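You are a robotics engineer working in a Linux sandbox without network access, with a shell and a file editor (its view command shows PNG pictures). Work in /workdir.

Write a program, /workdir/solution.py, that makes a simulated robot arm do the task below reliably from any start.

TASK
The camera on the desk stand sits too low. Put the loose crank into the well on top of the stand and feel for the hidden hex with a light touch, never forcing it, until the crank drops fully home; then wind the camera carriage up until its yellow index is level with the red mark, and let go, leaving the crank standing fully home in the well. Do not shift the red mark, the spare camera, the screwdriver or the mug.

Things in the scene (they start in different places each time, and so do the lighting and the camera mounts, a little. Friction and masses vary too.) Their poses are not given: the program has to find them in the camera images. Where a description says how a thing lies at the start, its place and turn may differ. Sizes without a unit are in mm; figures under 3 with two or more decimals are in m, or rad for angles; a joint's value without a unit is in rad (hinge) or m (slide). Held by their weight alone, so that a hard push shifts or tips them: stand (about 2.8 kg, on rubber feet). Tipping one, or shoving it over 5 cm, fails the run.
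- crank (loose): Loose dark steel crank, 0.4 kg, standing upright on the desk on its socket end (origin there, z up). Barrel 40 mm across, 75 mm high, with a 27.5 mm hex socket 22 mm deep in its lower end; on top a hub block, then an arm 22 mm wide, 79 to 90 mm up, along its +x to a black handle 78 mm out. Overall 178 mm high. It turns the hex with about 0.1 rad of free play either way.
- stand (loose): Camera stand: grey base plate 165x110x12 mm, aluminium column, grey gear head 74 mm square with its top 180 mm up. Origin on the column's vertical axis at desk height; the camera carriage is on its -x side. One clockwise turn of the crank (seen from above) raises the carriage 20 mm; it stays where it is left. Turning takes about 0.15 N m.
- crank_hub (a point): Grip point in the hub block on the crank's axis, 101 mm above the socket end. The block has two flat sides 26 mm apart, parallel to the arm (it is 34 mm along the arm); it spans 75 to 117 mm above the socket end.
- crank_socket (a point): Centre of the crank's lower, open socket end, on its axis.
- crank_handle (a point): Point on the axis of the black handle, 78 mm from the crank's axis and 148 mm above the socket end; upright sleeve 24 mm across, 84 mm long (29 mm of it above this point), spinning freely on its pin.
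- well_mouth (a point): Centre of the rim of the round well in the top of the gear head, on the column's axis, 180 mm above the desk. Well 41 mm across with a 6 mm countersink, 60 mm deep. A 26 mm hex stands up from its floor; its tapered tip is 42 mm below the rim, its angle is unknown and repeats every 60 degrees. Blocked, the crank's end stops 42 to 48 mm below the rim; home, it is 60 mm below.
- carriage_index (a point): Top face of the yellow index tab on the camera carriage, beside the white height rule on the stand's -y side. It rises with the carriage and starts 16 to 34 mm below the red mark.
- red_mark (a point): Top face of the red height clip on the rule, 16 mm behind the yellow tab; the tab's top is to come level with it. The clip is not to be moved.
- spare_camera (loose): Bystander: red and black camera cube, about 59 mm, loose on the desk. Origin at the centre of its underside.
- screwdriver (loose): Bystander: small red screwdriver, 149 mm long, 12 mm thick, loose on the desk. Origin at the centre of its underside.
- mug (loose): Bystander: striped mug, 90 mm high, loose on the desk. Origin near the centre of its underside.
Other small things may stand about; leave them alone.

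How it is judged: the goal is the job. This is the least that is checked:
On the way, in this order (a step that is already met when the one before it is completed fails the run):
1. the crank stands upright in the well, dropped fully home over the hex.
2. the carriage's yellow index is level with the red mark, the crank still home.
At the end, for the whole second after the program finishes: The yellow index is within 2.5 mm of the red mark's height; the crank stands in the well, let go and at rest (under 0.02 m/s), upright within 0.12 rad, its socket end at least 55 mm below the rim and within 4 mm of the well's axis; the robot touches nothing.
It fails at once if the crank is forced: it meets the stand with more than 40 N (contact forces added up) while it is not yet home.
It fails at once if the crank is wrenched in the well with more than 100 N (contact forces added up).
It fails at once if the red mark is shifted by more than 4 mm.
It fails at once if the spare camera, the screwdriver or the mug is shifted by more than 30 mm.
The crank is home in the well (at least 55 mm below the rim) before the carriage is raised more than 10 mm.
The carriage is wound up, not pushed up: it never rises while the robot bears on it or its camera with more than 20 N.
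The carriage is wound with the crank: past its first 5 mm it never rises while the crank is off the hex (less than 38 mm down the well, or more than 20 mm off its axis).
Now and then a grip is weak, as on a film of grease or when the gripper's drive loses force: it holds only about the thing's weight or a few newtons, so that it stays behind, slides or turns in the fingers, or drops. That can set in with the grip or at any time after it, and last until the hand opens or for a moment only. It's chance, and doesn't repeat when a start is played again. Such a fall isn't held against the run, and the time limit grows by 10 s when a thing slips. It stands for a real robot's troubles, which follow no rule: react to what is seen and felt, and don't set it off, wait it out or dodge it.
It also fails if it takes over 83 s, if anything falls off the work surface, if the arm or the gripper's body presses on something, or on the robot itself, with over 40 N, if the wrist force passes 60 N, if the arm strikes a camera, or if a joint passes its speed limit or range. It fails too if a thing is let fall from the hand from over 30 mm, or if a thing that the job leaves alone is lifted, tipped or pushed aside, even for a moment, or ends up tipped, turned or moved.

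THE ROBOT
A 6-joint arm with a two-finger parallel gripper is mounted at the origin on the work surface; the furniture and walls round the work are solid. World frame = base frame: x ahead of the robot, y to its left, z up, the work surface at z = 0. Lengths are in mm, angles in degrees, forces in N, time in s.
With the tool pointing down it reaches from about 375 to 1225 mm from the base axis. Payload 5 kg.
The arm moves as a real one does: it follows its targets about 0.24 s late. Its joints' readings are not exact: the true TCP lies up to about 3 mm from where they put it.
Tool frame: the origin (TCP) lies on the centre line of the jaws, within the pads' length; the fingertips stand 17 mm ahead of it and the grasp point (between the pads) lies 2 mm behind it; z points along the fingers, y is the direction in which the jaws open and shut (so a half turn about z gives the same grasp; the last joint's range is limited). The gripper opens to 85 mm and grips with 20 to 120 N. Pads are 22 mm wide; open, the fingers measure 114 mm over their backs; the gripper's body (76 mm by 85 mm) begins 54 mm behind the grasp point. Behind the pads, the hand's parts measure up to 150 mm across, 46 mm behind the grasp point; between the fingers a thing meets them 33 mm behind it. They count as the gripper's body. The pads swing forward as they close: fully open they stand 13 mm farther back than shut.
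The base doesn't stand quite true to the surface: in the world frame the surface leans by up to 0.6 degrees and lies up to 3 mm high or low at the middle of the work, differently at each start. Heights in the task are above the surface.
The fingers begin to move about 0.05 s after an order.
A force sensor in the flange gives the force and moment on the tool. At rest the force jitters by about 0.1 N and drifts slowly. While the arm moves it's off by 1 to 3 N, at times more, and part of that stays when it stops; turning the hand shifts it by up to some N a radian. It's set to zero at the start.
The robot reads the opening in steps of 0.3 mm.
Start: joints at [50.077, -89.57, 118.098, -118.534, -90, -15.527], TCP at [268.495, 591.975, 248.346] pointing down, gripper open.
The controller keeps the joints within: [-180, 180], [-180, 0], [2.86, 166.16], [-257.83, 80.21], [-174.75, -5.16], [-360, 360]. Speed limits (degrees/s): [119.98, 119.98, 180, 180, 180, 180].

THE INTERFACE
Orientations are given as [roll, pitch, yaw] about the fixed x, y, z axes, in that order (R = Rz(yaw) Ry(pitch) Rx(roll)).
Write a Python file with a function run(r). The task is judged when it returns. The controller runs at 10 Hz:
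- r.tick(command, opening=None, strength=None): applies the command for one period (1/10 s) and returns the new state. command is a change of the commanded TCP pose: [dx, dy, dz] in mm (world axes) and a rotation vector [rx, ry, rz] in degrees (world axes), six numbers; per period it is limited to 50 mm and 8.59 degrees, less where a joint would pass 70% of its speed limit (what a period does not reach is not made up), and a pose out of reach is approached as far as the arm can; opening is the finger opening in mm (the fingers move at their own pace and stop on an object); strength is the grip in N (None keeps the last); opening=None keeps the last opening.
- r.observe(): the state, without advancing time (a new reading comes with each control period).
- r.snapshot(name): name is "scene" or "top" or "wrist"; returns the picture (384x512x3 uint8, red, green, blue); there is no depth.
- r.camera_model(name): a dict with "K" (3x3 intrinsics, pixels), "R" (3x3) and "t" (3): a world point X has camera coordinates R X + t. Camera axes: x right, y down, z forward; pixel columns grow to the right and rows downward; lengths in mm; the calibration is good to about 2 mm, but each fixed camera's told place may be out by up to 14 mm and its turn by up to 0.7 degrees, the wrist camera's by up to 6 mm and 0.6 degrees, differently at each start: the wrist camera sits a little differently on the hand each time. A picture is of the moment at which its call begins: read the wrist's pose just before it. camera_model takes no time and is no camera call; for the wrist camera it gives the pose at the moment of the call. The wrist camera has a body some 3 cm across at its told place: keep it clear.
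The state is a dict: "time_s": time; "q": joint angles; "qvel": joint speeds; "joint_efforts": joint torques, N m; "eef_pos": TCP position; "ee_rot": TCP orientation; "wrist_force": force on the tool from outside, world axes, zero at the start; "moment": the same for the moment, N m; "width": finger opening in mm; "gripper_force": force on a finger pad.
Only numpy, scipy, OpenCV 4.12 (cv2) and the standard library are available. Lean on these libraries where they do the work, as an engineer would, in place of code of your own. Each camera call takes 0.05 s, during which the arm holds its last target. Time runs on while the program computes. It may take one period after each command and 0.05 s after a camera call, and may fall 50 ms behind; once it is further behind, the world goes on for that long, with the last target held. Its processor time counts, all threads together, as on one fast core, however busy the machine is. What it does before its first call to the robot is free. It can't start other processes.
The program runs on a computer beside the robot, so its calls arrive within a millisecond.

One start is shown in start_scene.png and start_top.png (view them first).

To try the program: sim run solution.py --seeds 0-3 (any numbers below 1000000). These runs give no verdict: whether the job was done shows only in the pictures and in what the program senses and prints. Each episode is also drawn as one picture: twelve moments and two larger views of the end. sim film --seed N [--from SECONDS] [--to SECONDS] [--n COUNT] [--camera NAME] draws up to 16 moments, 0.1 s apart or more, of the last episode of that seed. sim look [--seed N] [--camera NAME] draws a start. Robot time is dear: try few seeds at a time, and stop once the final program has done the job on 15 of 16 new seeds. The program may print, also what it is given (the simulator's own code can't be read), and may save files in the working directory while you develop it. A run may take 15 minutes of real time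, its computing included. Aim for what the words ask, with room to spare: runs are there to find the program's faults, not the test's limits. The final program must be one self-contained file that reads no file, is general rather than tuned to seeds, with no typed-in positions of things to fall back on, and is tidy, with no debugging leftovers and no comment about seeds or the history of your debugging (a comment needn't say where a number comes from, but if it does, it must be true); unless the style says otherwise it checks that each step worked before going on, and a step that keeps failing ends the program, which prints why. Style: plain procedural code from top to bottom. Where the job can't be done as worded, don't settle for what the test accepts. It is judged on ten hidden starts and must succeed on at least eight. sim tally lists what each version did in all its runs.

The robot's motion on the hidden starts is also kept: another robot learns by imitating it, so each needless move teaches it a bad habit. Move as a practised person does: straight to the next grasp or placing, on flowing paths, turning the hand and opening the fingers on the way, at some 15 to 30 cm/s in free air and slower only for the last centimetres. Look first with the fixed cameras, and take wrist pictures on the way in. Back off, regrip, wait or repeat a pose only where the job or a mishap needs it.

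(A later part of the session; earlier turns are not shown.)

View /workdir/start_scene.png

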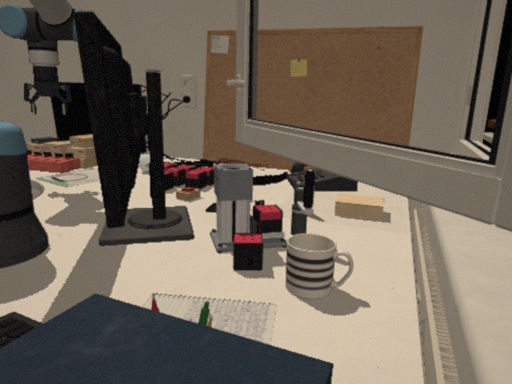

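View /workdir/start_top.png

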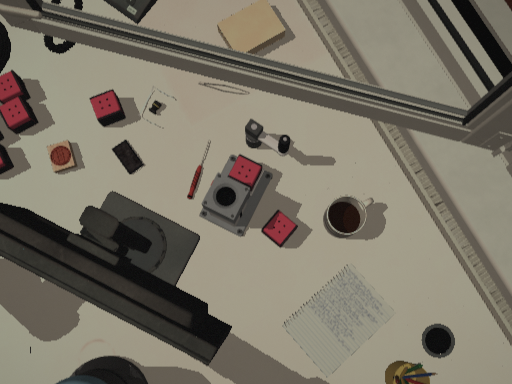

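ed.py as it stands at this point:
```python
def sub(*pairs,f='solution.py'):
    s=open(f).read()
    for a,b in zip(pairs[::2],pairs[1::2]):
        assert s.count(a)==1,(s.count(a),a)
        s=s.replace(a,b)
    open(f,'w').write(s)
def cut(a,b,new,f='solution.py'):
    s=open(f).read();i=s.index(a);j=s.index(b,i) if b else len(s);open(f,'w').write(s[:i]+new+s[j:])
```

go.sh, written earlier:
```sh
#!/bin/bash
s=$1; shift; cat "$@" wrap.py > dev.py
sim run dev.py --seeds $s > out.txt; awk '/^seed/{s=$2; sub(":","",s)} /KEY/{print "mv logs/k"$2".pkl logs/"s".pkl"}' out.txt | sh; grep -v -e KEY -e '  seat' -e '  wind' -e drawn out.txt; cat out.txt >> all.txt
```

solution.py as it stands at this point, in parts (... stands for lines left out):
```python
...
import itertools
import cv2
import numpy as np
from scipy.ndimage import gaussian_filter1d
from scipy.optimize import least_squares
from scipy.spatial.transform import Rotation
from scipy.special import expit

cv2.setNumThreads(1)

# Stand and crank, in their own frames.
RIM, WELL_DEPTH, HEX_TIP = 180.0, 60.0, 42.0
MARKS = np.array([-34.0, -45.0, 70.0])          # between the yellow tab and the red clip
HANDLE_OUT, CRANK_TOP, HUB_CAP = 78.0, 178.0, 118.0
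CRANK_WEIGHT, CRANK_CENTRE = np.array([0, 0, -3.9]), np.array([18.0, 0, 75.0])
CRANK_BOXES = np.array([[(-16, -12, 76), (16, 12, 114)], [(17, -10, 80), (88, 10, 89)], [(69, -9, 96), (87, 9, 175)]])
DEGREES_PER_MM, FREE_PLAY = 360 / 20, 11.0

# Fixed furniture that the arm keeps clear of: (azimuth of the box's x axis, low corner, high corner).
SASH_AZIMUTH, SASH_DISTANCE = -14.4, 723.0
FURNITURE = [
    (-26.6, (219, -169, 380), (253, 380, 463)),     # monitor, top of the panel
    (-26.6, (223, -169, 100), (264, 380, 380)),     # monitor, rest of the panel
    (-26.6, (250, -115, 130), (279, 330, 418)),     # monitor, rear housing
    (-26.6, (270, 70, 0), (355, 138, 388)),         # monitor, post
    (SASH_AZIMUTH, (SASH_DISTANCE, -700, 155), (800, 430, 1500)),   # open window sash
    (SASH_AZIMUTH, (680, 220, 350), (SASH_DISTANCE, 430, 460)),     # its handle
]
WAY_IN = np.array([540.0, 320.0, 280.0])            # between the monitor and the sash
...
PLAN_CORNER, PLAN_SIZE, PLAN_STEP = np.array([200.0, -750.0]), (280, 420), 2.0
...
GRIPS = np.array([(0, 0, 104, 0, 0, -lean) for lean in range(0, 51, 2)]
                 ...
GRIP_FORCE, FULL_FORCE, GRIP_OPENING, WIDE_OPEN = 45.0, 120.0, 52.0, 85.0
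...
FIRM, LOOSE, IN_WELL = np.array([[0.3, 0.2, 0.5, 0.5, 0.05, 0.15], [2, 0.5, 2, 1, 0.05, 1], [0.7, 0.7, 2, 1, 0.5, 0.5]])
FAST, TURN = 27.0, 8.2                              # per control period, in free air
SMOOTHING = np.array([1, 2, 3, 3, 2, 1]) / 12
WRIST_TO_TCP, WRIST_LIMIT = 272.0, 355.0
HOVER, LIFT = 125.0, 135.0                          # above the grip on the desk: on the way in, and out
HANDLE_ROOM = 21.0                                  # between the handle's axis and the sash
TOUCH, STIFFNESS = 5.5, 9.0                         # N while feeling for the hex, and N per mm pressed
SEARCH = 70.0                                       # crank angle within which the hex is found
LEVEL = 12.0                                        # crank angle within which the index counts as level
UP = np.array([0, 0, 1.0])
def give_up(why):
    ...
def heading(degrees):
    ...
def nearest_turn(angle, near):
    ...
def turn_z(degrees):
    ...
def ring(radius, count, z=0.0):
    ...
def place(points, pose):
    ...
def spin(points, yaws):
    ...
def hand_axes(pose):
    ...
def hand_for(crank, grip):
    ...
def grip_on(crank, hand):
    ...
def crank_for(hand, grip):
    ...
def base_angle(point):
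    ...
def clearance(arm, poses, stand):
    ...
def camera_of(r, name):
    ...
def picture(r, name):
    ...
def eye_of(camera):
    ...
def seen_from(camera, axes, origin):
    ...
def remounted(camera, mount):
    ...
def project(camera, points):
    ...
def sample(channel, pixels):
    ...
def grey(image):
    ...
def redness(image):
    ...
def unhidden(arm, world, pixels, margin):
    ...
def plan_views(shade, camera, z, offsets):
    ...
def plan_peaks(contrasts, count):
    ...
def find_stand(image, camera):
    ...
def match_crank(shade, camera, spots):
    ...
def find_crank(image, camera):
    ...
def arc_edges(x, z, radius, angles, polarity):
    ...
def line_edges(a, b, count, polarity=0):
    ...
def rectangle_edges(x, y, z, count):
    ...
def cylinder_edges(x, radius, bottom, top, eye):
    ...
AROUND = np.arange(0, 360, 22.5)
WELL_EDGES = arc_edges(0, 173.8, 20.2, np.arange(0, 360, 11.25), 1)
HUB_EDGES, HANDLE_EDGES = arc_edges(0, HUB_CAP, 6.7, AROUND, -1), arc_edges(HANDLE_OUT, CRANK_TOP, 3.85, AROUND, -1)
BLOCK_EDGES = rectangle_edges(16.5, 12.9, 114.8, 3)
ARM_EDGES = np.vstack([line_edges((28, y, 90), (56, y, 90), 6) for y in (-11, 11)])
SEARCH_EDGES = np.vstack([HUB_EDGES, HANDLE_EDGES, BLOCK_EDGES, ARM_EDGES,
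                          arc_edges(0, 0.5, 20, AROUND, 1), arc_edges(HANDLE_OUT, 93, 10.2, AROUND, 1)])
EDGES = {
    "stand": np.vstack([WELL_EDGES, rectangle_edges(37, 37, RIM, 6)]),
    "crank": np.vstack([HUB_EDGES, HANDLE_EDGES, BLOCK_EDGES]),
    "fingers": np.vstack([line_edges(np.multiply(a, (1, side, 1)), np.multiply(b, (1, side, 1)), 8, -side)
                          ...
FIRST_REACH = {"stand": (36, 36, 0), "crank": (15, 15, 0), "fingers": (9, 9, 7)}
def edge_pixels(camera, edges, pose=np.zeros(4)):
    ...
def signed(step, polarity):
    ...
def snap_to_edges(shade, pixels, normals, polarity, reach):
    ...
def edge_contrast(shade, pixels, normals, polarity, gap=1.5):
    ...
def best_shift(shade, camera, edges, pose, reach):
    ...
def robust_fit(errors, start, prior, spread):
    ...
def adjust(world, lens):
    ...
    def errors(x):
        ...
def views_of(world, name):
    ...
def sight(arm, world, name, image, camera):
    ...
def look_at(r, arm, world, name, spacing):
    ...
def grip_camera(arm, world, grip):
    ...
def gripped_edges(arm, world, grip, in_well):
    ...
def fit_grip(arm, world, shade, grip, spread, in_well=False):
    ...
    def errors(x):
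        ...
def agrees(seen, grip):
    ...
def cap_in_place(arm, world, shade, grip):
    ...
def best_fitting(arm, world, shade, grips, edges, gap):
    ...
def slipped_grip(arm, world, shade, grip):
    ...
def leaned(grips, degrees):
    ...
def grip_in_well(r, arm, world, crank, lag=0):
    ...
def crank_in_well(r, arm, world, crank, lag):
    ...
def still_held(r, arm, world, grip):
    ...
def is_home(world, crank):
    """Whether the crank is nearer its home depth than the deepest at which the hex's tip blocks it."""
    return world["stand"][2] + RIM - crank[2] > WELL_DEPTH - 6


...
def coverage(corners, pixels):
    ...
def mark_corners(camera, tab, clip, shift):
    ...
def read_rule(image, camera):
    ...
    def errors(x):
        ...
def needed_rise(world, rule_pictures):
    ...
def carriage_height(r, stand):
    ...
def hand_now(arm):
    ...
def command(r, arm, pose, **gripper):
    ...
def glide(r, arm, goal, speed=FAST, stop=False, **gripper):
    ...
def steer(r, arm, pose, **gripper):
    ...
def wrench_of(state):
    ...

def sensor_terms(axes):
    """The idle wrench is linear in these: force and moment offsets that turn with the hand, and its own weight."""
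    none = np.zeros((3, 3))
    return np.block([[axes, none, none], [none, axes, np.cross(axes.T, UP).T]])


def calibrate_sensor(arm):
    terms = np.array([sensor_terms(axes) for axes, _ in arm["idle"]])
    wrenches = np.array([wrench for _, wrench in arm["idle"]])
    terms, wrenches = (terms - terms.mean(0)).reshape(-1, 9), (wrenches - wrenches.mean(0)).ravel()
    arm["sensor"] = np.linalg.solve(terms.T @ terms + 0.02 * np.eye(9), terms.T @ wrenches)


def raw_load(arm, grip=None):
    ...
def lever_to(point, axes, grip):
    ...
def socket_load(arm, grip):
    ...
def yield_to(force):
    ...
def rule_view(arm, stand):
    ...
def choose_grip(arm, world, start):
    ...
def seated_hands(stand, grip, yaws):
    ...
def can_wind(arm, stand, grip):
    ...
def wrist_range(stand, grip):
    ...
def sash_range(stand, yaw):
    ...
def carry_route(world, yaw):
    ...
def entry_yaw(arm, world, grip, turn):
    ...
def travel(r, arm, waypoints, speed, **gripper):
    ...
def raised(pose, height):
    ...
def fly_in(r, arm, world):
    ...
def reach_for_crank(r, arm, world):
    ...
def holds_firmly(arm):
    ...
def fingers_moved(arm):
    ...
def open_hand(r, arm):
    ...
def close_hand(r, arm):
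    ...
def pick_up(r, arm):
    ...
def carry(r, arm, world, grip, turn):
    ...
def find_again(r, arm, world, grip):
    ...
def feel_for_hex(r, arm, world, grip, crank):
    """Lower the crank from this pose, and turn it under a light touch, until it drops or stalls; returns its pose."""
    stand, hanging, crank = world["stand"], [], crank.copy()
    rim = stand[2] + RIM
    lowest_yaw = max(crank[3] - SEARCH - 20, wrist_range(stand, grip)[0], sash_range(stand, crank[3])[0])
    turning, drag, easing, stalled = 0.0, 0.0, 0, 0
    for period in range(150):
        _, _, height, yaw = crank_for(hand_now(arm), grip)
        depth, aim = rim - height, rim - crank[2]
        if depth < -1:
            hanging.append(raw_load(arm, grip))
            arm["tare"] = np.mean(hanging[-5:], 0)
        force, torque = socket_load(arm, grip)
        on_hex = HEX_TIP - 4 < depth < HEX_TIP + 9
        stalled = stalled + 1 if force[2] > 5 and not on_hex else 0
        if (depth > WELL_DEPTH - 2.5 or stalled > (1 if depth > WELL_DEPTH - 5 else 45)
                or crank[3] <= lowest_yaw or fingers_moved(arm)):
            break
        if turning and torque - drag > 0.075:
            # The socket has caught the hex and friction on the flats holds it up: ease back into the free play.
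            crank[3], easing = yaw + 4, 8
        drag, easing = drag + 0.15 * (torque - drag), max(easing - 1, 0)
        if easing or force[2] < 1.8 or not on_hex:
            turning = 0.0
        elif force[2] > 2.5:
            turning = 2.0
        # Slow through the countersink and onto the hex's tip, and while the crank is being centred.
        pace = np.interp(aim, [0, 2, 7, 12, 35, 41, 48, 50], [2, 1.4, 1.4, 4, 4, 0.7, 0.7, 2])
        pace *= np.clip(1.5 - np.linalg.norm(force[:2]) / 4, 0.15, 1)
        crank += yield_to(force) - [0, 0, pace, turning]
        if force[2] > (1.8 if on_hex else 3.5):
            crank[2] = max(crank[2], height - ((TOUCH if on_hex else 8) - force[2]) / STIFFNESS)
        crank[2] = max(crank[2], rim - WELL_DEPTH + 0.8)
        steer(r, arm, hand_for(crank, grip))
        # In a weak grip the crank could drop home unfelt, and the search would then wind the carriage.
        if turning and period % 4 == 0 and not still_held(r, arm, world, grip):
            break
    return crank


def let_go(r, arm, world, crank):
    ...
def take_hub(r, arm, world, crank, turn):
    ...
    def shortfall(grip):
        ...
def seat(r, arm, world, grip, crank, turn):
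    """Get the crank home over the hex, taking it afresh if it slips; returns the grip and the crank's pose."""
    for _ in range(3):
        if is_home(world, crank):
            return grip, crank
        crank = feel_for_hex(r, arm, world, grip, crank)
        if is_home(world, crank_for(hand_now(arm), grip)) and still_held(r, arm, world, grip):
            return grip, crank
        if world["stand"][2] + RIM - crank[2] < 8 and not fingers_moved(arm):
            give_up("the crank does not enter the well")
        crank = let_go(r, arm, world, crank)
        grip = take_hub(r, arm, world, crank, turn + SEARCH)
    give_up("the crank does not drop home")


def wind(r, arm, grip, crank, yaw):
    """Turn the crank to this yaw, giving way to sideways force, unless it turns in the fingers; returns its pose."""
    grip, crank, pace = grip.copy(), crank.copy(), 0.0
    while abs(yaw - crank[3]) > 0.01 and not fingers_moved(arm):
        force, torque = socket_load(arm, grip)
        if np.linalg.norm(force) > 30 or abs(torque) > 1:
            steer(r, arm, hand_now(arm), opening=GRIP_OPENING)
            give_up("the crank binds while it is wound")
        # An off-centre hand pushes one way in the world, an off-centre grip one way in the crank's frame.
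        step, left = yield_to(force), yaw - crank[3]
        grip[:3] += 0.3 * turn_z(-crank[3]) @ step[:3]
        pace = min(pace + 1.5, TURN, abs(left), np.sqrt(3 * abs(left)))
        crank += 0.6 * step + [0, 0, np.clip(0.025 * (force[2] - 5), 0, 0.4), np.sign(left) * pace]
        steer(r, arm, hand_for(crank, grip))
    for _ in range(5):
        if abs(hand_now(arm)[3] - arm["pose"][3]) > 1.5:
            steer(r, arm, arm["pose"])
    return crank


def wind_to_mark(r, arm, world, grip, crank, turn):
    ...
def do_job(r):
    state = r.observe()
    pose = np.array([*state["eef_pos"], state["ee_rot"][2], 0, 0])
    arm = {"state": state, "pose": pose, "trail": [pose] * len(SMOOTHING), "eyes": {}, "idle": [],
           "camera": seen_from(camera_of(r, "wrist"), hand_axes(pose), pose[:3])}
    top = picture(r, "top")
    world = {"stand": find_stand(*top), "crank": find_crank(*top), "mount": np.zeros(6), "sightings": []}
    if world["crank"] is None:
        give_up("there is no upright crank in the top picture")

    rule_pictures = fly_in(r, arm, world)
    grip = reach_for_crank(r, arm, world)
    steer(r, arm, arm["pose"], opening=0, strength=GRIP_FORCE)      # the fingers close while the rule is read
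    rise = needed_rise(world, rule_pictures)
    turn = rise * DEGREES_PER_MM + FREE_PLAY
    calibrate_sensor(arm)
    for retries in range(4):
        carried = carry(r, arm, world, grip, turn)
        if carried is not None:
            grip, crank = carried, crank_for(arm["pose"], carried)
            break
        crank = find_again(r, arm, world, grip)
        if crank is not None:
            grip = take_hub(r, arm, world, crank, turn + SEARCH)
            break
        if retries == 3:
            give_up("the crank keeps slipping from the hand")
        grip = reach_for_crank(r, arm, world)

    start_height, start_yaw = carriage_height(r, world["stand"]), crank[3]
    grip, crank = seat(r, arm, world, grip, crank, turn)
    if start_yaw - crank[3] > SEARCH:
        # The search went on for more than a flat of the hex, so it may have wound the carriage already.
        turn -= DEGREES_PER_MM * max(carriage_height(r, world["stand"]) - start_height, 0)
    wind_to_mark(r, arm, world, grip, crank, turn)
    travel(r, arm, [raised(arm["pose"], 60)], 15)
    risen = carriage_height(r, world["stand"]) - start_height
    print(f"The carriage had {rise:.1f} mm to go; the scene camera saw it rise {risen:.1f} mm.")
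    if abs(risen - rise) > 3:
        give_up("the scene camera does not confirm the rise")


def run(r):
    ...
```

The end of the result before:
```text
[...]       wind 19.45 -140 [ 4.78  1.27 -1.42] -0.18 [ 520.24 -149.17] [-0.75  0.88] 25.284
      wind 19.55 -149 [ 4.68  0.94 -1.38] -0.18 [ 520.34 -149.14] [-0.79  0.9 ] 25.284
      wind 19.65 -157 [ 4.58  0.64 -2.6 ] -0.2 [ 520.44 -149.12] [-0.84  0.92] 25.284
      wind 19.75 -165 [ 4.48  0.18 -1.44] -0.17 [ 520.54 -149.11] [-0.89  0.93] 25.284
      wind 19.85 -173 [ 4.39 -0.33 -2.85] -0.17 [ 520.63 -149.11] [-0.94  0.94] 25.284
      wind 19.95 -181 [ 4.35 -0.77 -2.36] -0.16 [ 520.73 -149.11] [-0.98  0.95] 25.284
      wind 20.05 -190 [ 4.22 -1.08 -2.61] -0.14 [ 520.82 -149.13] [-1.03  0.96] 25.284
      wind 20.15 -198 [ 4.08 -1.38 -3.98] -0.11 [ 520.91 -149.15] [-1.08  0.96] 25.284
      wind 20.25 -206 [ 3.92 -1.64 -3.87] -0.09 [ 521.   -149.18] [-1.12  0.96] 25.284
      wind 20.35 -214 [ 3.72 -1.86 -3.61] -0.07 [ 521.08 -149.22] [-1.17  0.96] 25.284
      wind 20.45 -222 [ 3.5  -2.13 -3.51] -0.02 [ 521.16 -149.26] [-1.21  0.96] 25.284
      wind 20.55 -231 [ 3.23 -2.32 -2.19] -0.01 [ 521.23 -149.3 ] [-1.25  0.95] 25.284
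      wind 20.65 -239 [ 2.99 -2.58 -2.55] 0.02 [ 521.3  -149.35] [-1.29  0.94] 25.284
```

```bash
cd /workdir && cat > e11.py <<'E'
from ed import *
sub('HEX_TIP - 4 < depth < HEX_TIP + 9','HEX_TIP - 6 < depth < HEX_TIP + 10',
'''        if (depth > WELL_DEPTH - 2.5 or stalled > (1 if depth > WELL_DEPTH - 5 else 45)
''','''        if (depth > WELL_DEPTH + 6 or stalled > (1 if depth > HOME else 45)
''',
'''[0, 2, 7, 12, 35, 41, 48, 50], [2, 1.4, 1.4, 4, 4, 0.7, 0.7, 2])''','''[0, 2, 7, 12, 33, 39, 47, 50, 54, 58], [2, 1.4, 1.4, 4, 4, 0.8, 0.8, 2, 2, 1])''',
'''Slow through the countersink and onto the hex's tip, and while the crank is being centred.''','''Slow through the countersink, onto the hex's tip and the floor, and while the crank is being centred.''',
'''        crank[2] = max(crank[2], rim - WELL_DEPTH + 0.8)
''','',
'until it drops or stalls; returns its pose','until it meets the floor or stalls',
'''    """Whether the crank is nearer its home depth than the deepest at which the hex's tip blocks it."""
''','','> WELL_DEPTH - 6\n','> HOME\n',
'''RIM, WELL_DEPTH, HEX_TIP = 180.0, 60.0, 42.0
''','''RIM, WELL_DEPTH, HEX_TIP = 180.0, 60.0, 42.0
HOME = 54.0                                     # a depth between blocked and home
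''',
'''and still_held(r, arm, world, grip):
            return''','''and still_held(r, arm, world, grip):
            # The floor, as felt, gives the stand's height better than the pictures did.
            crank[2] = crank_for(hand_now(arm), grip)[2] + 0.6
            world["stand"][2] = crank[2] + WELL_DEPTH - RIM
            return''',
'''    grip, crank, pace = grip.copy(), crank.copy(), 0.0
''','''    grip, crank, pace, highest = grip.copy(), crank.copy(), 0.0, crank[2] + 2
''',
'''np.clip(0.025 * (force[2] - 5), 0, 0.4), np.sign''','''np.clip(0.025 * (force[2] - 5), 0, highest - crank[2]), np.sign''',
'''    calibrate_sensor(arm)
    for''','''    calibrate_sensor(arm)
    world["stand"][2] = (world["stand"][2] + world["crank"][2]) / 2     # both stand on the same desk
    for''',f='devsol.py')
E
python e11.py; ./go.sh 303,304,305 devsol.py post.py | grep -v " grip "; grep -B12 -m1 "  wind" out.txt | cut -c1-110;  awk '/^seed 304/,0' out.txt | grep -B12 -A8 -m1 "  wind" | cut -c1-110
```

```text
seed 303: ran (27.25 s)
  peaks (forces smoothed over 0.04 s; joint_speed as a share of its limit): {'wrist_N': 17.39, 'joint_speed': 0.55}
  printed:
    [-3.38  2.16  0.58 -0.41  0.05  0.25] [ 519.54 -150.19   -3.65  129.9 ] [ 370.36 -425.11    0.37   23.23] [3, 5, 1] [ -5.4    0.   112.28 180.     0.   -18.  ]
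    27.6 28.1 28.4 28.6 29.0 room 40 entry 37 34 23 False
    let go 16.1 [  0.09  -0.56 120.    37.79]
    let go 24.8 [   1.14    0.03  120.   -480.46]
    The carriage had 28.3 mm to go; the scene camera saw it rise 25.1 mm.
    Stopped: the scene camera does not confirm the rise
seed 304: ran (30.3 s)
  peaks (forces smoothed over 0.04 s; joint_speed as a share of its limit): {'wrist_N': 19.47, 'joint_speed': 0.47}
  printed:
    [ 2.87  3.23 -0.62 -0.01  0.02  0.1 ] [ 432.45 -247.25    0.84  141.72] [ 393.9  -407.53    2.35   41.7 ] [3, 5, 1] [-12.93   0.   117.09 180.     0.   -28.  ]
    18.1 18.0 17.7 17.9 17.7 room 56 entry 42 -163 42 False
    let go 16.7 [  0.1   -0.04 120.    40.81]
    let go 23.2 [  -0.3    -0.03  120.   -288.86]
    The carriage had 17.9 mm to go; the scene camera saw it rise 15.9 mm.
    done 24.4
    LEVEL [70.24 70.3 ] 0.07
seed 305: ran (31.7 s)
  peaks (forces smoothed over 0.04 s; joint_speed as a share of its limit): {'wrist_N': 17.44, 'joint_speed': 0.59}
  printed:
    [-2.15  1.25 -2.5  -0.32 -0.07 -0.24] [ 447.67 -252.03   -1.14  139.  ] [ 392.3  -428.49   -1.86  332.12] [3, 4, 1] [  -0.39    0.    106.43 -180.      0.     -6.  ]
    22.9 22.7 22.8 23.0 23.0 room 45 entry 332 273 332 False
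    let go 15.4 [ -0.09  -0.16 120.   332.39]
    let go 22.6 [  0.03  -0.3  120.   -88.01]
    The carriage had 22.9 mm to go; the scene camera saw it rise 21.6 mm.
    done 23.8
    LEVEL [76.42 76.21] -0.21
3 run
      seat 14.75 d 45.4 aim 47.0 [ 0.59 -1.   -0.01] 0.01 [ 519.59 -150.67  130.57   37.48]
      seat 14.85 d 46.2 aim 47.8 [ 0.57 -0.87  0.29] 0.01 [ 519.6  -150.69  129.45   37.48]
      seat 14.95 d 47.0 aim 48.9 [ 0.46 -0.86  0.05] 0.01 [ 519.61 -150.71  127.88   37.48]
      seat 15.05 d 47.9 aim 50.5 [ 0.42 -0.73  0.06] 0.01 [ 519.62 -150.72  125.88   37.48]
      seat 15.15 d 49.1 aim 52.5 [ 0.5  -0.58  0.71] 0.01 [ 519.62 -150.73  123.88   37.48]
      seat 15.25 d 50.5 aim 54.5 [ 0.32 -0.64 -0.04] 0.0 [ 519.63 -150.73  122.     37.48]
      seat 15.35 d 52.3 aim 56.4 [ 0.41 -0.5   0.44] 0.0 [ 519.63 -150.74  120.59   37.48]
      seat 15.45 d 54.2 aim 57.8 [ 0.39 -0.53  0.25] 0.01 [ 519.64 -150.74  119.53   37.48]
      seat 15.55 d 55.9 aim 58.8 [ 0.27 -0.65 -0.25] -0.0 [ 519.64 -150.75  118.53   37.48]
      seat 15.65 d 57.4 aim 59.8 [-0.79  0.24  9.02] -0.05 [ 519.63 -150.75  121.11   37.48]
    fit 16.10 [ -8.95  -0.06 111.75 180.43  -0.52 -16.27] 1.0 1.0 51.9 0
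    let go 16.1 [  0.09  -0.56 120.    37.79]
      wind 17.45 38 [-0.73 -0.4   5.32] 0.0 [ 519.63 -150.75] [0. 0.] 25.284
      seat 15.35 d 46.8 aim 48.5 [ 0.83 -0.39 -0.26] 0.0 [ 432.54 -247.27  131.7    41.7 ]
      seat 15.45 d 47.7 aim 49.9 [ 0.94 -0.27  0.27] 0.0 [ 432.55 -247.28  129.74   41.7 ]
      seat 15.55 d 48.7 aim 51.9 [ 0.97 -0.2   0.58] 0.01 [ 432.57 -247.28  127.74   41.7 ]
      seat 15.65 d 50.1 aim 53.9 [ 0.93 -0.2   0.56] 0.01 [ 432.59 -247.29  125.74   41.7 ]
      seat 15.75 d 51.8 aim 55.9 [ 0.9  -0.18  0.58] 0.0 [ 432.61 -247.29  124.21   41.7 ]
      seat 15.85 d 53.7 aim 57.4 [ 0.79 -0.27  0.08] 0.01 [ 432.62 -247.29  123.05   41.7 ]
      seat 15.95 d 55.5 aim 58.5 [ 0.75 -0.31 -0.17] 0.0 [ 432.63 -247.3   122.05   41.7 ]
      seat 16.05 d 57.0 aim 59.5 [ 0.59 -0.35 -0.48] 0.0 [ 432.64 -247.3   121.05   41.7 ]
      seat 16.15 d 58.3 aim 60.5 [ 0.7  -0.24  0.02] 0.0 [ 432.65 -247.31  120.05   41.7 ]
      seat 16.25 d 59.0 aim 61.5 [-2.79  0.55 14.72] -0.04 [ 432.56 -247.29  123.38   41.7 ]
    fit 16.70 [-12.49  -0.01 117.82 180.86  -0.03 -27.98] 1.0 1.0 51.9 0
    let go 16.7 [  0.1   -0.04 120.    40.81]
      wind 18.25 41 [-0.47 -0.07  7.68] 0.01 [ 432.56 -247.29] [0. 0.] 25.284
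      wind 18.35 39 [-0.58 -0.15  7.93] 0.02 [ 432.56 -247.29] [0. 0.] 25.284
      wind 18.45 36 [-0.37 -0.14  7.23] 0.03 [ 432.55 -247.29] [-0.  0.] 25.284
      wind 18.55 32 [-0.56  0.08  6.72] 0.03 [ 432.55 -247.29] [-0.  0.] 25.284
      wind 18.65 26 [-1.55  0.94  6.94] 0.1 [ 432.55 -247.29] [-0.  0.] 25.284
      wind 18.75 18 [-1.18  0.37  6.36] 0.2 [ 432.53 -247.27] [-0.01  0.01] 25.284
      wind 18.85 10 [-0.91 -0.07  5.69] 0.19 [ 432.51 -247.27] [-0.02  0.02] 25.284
      wind 18.95 2 [-0.67 -0.55  3.26] 0.19 [ 432.5  -247.27] [-0.02  0.02] 25.284
      wind 19.05 -6 [-0.58 -0.91  3.38] 0.2 [ 432.49 -247.27] [-0.03  0.02] 25.284
```

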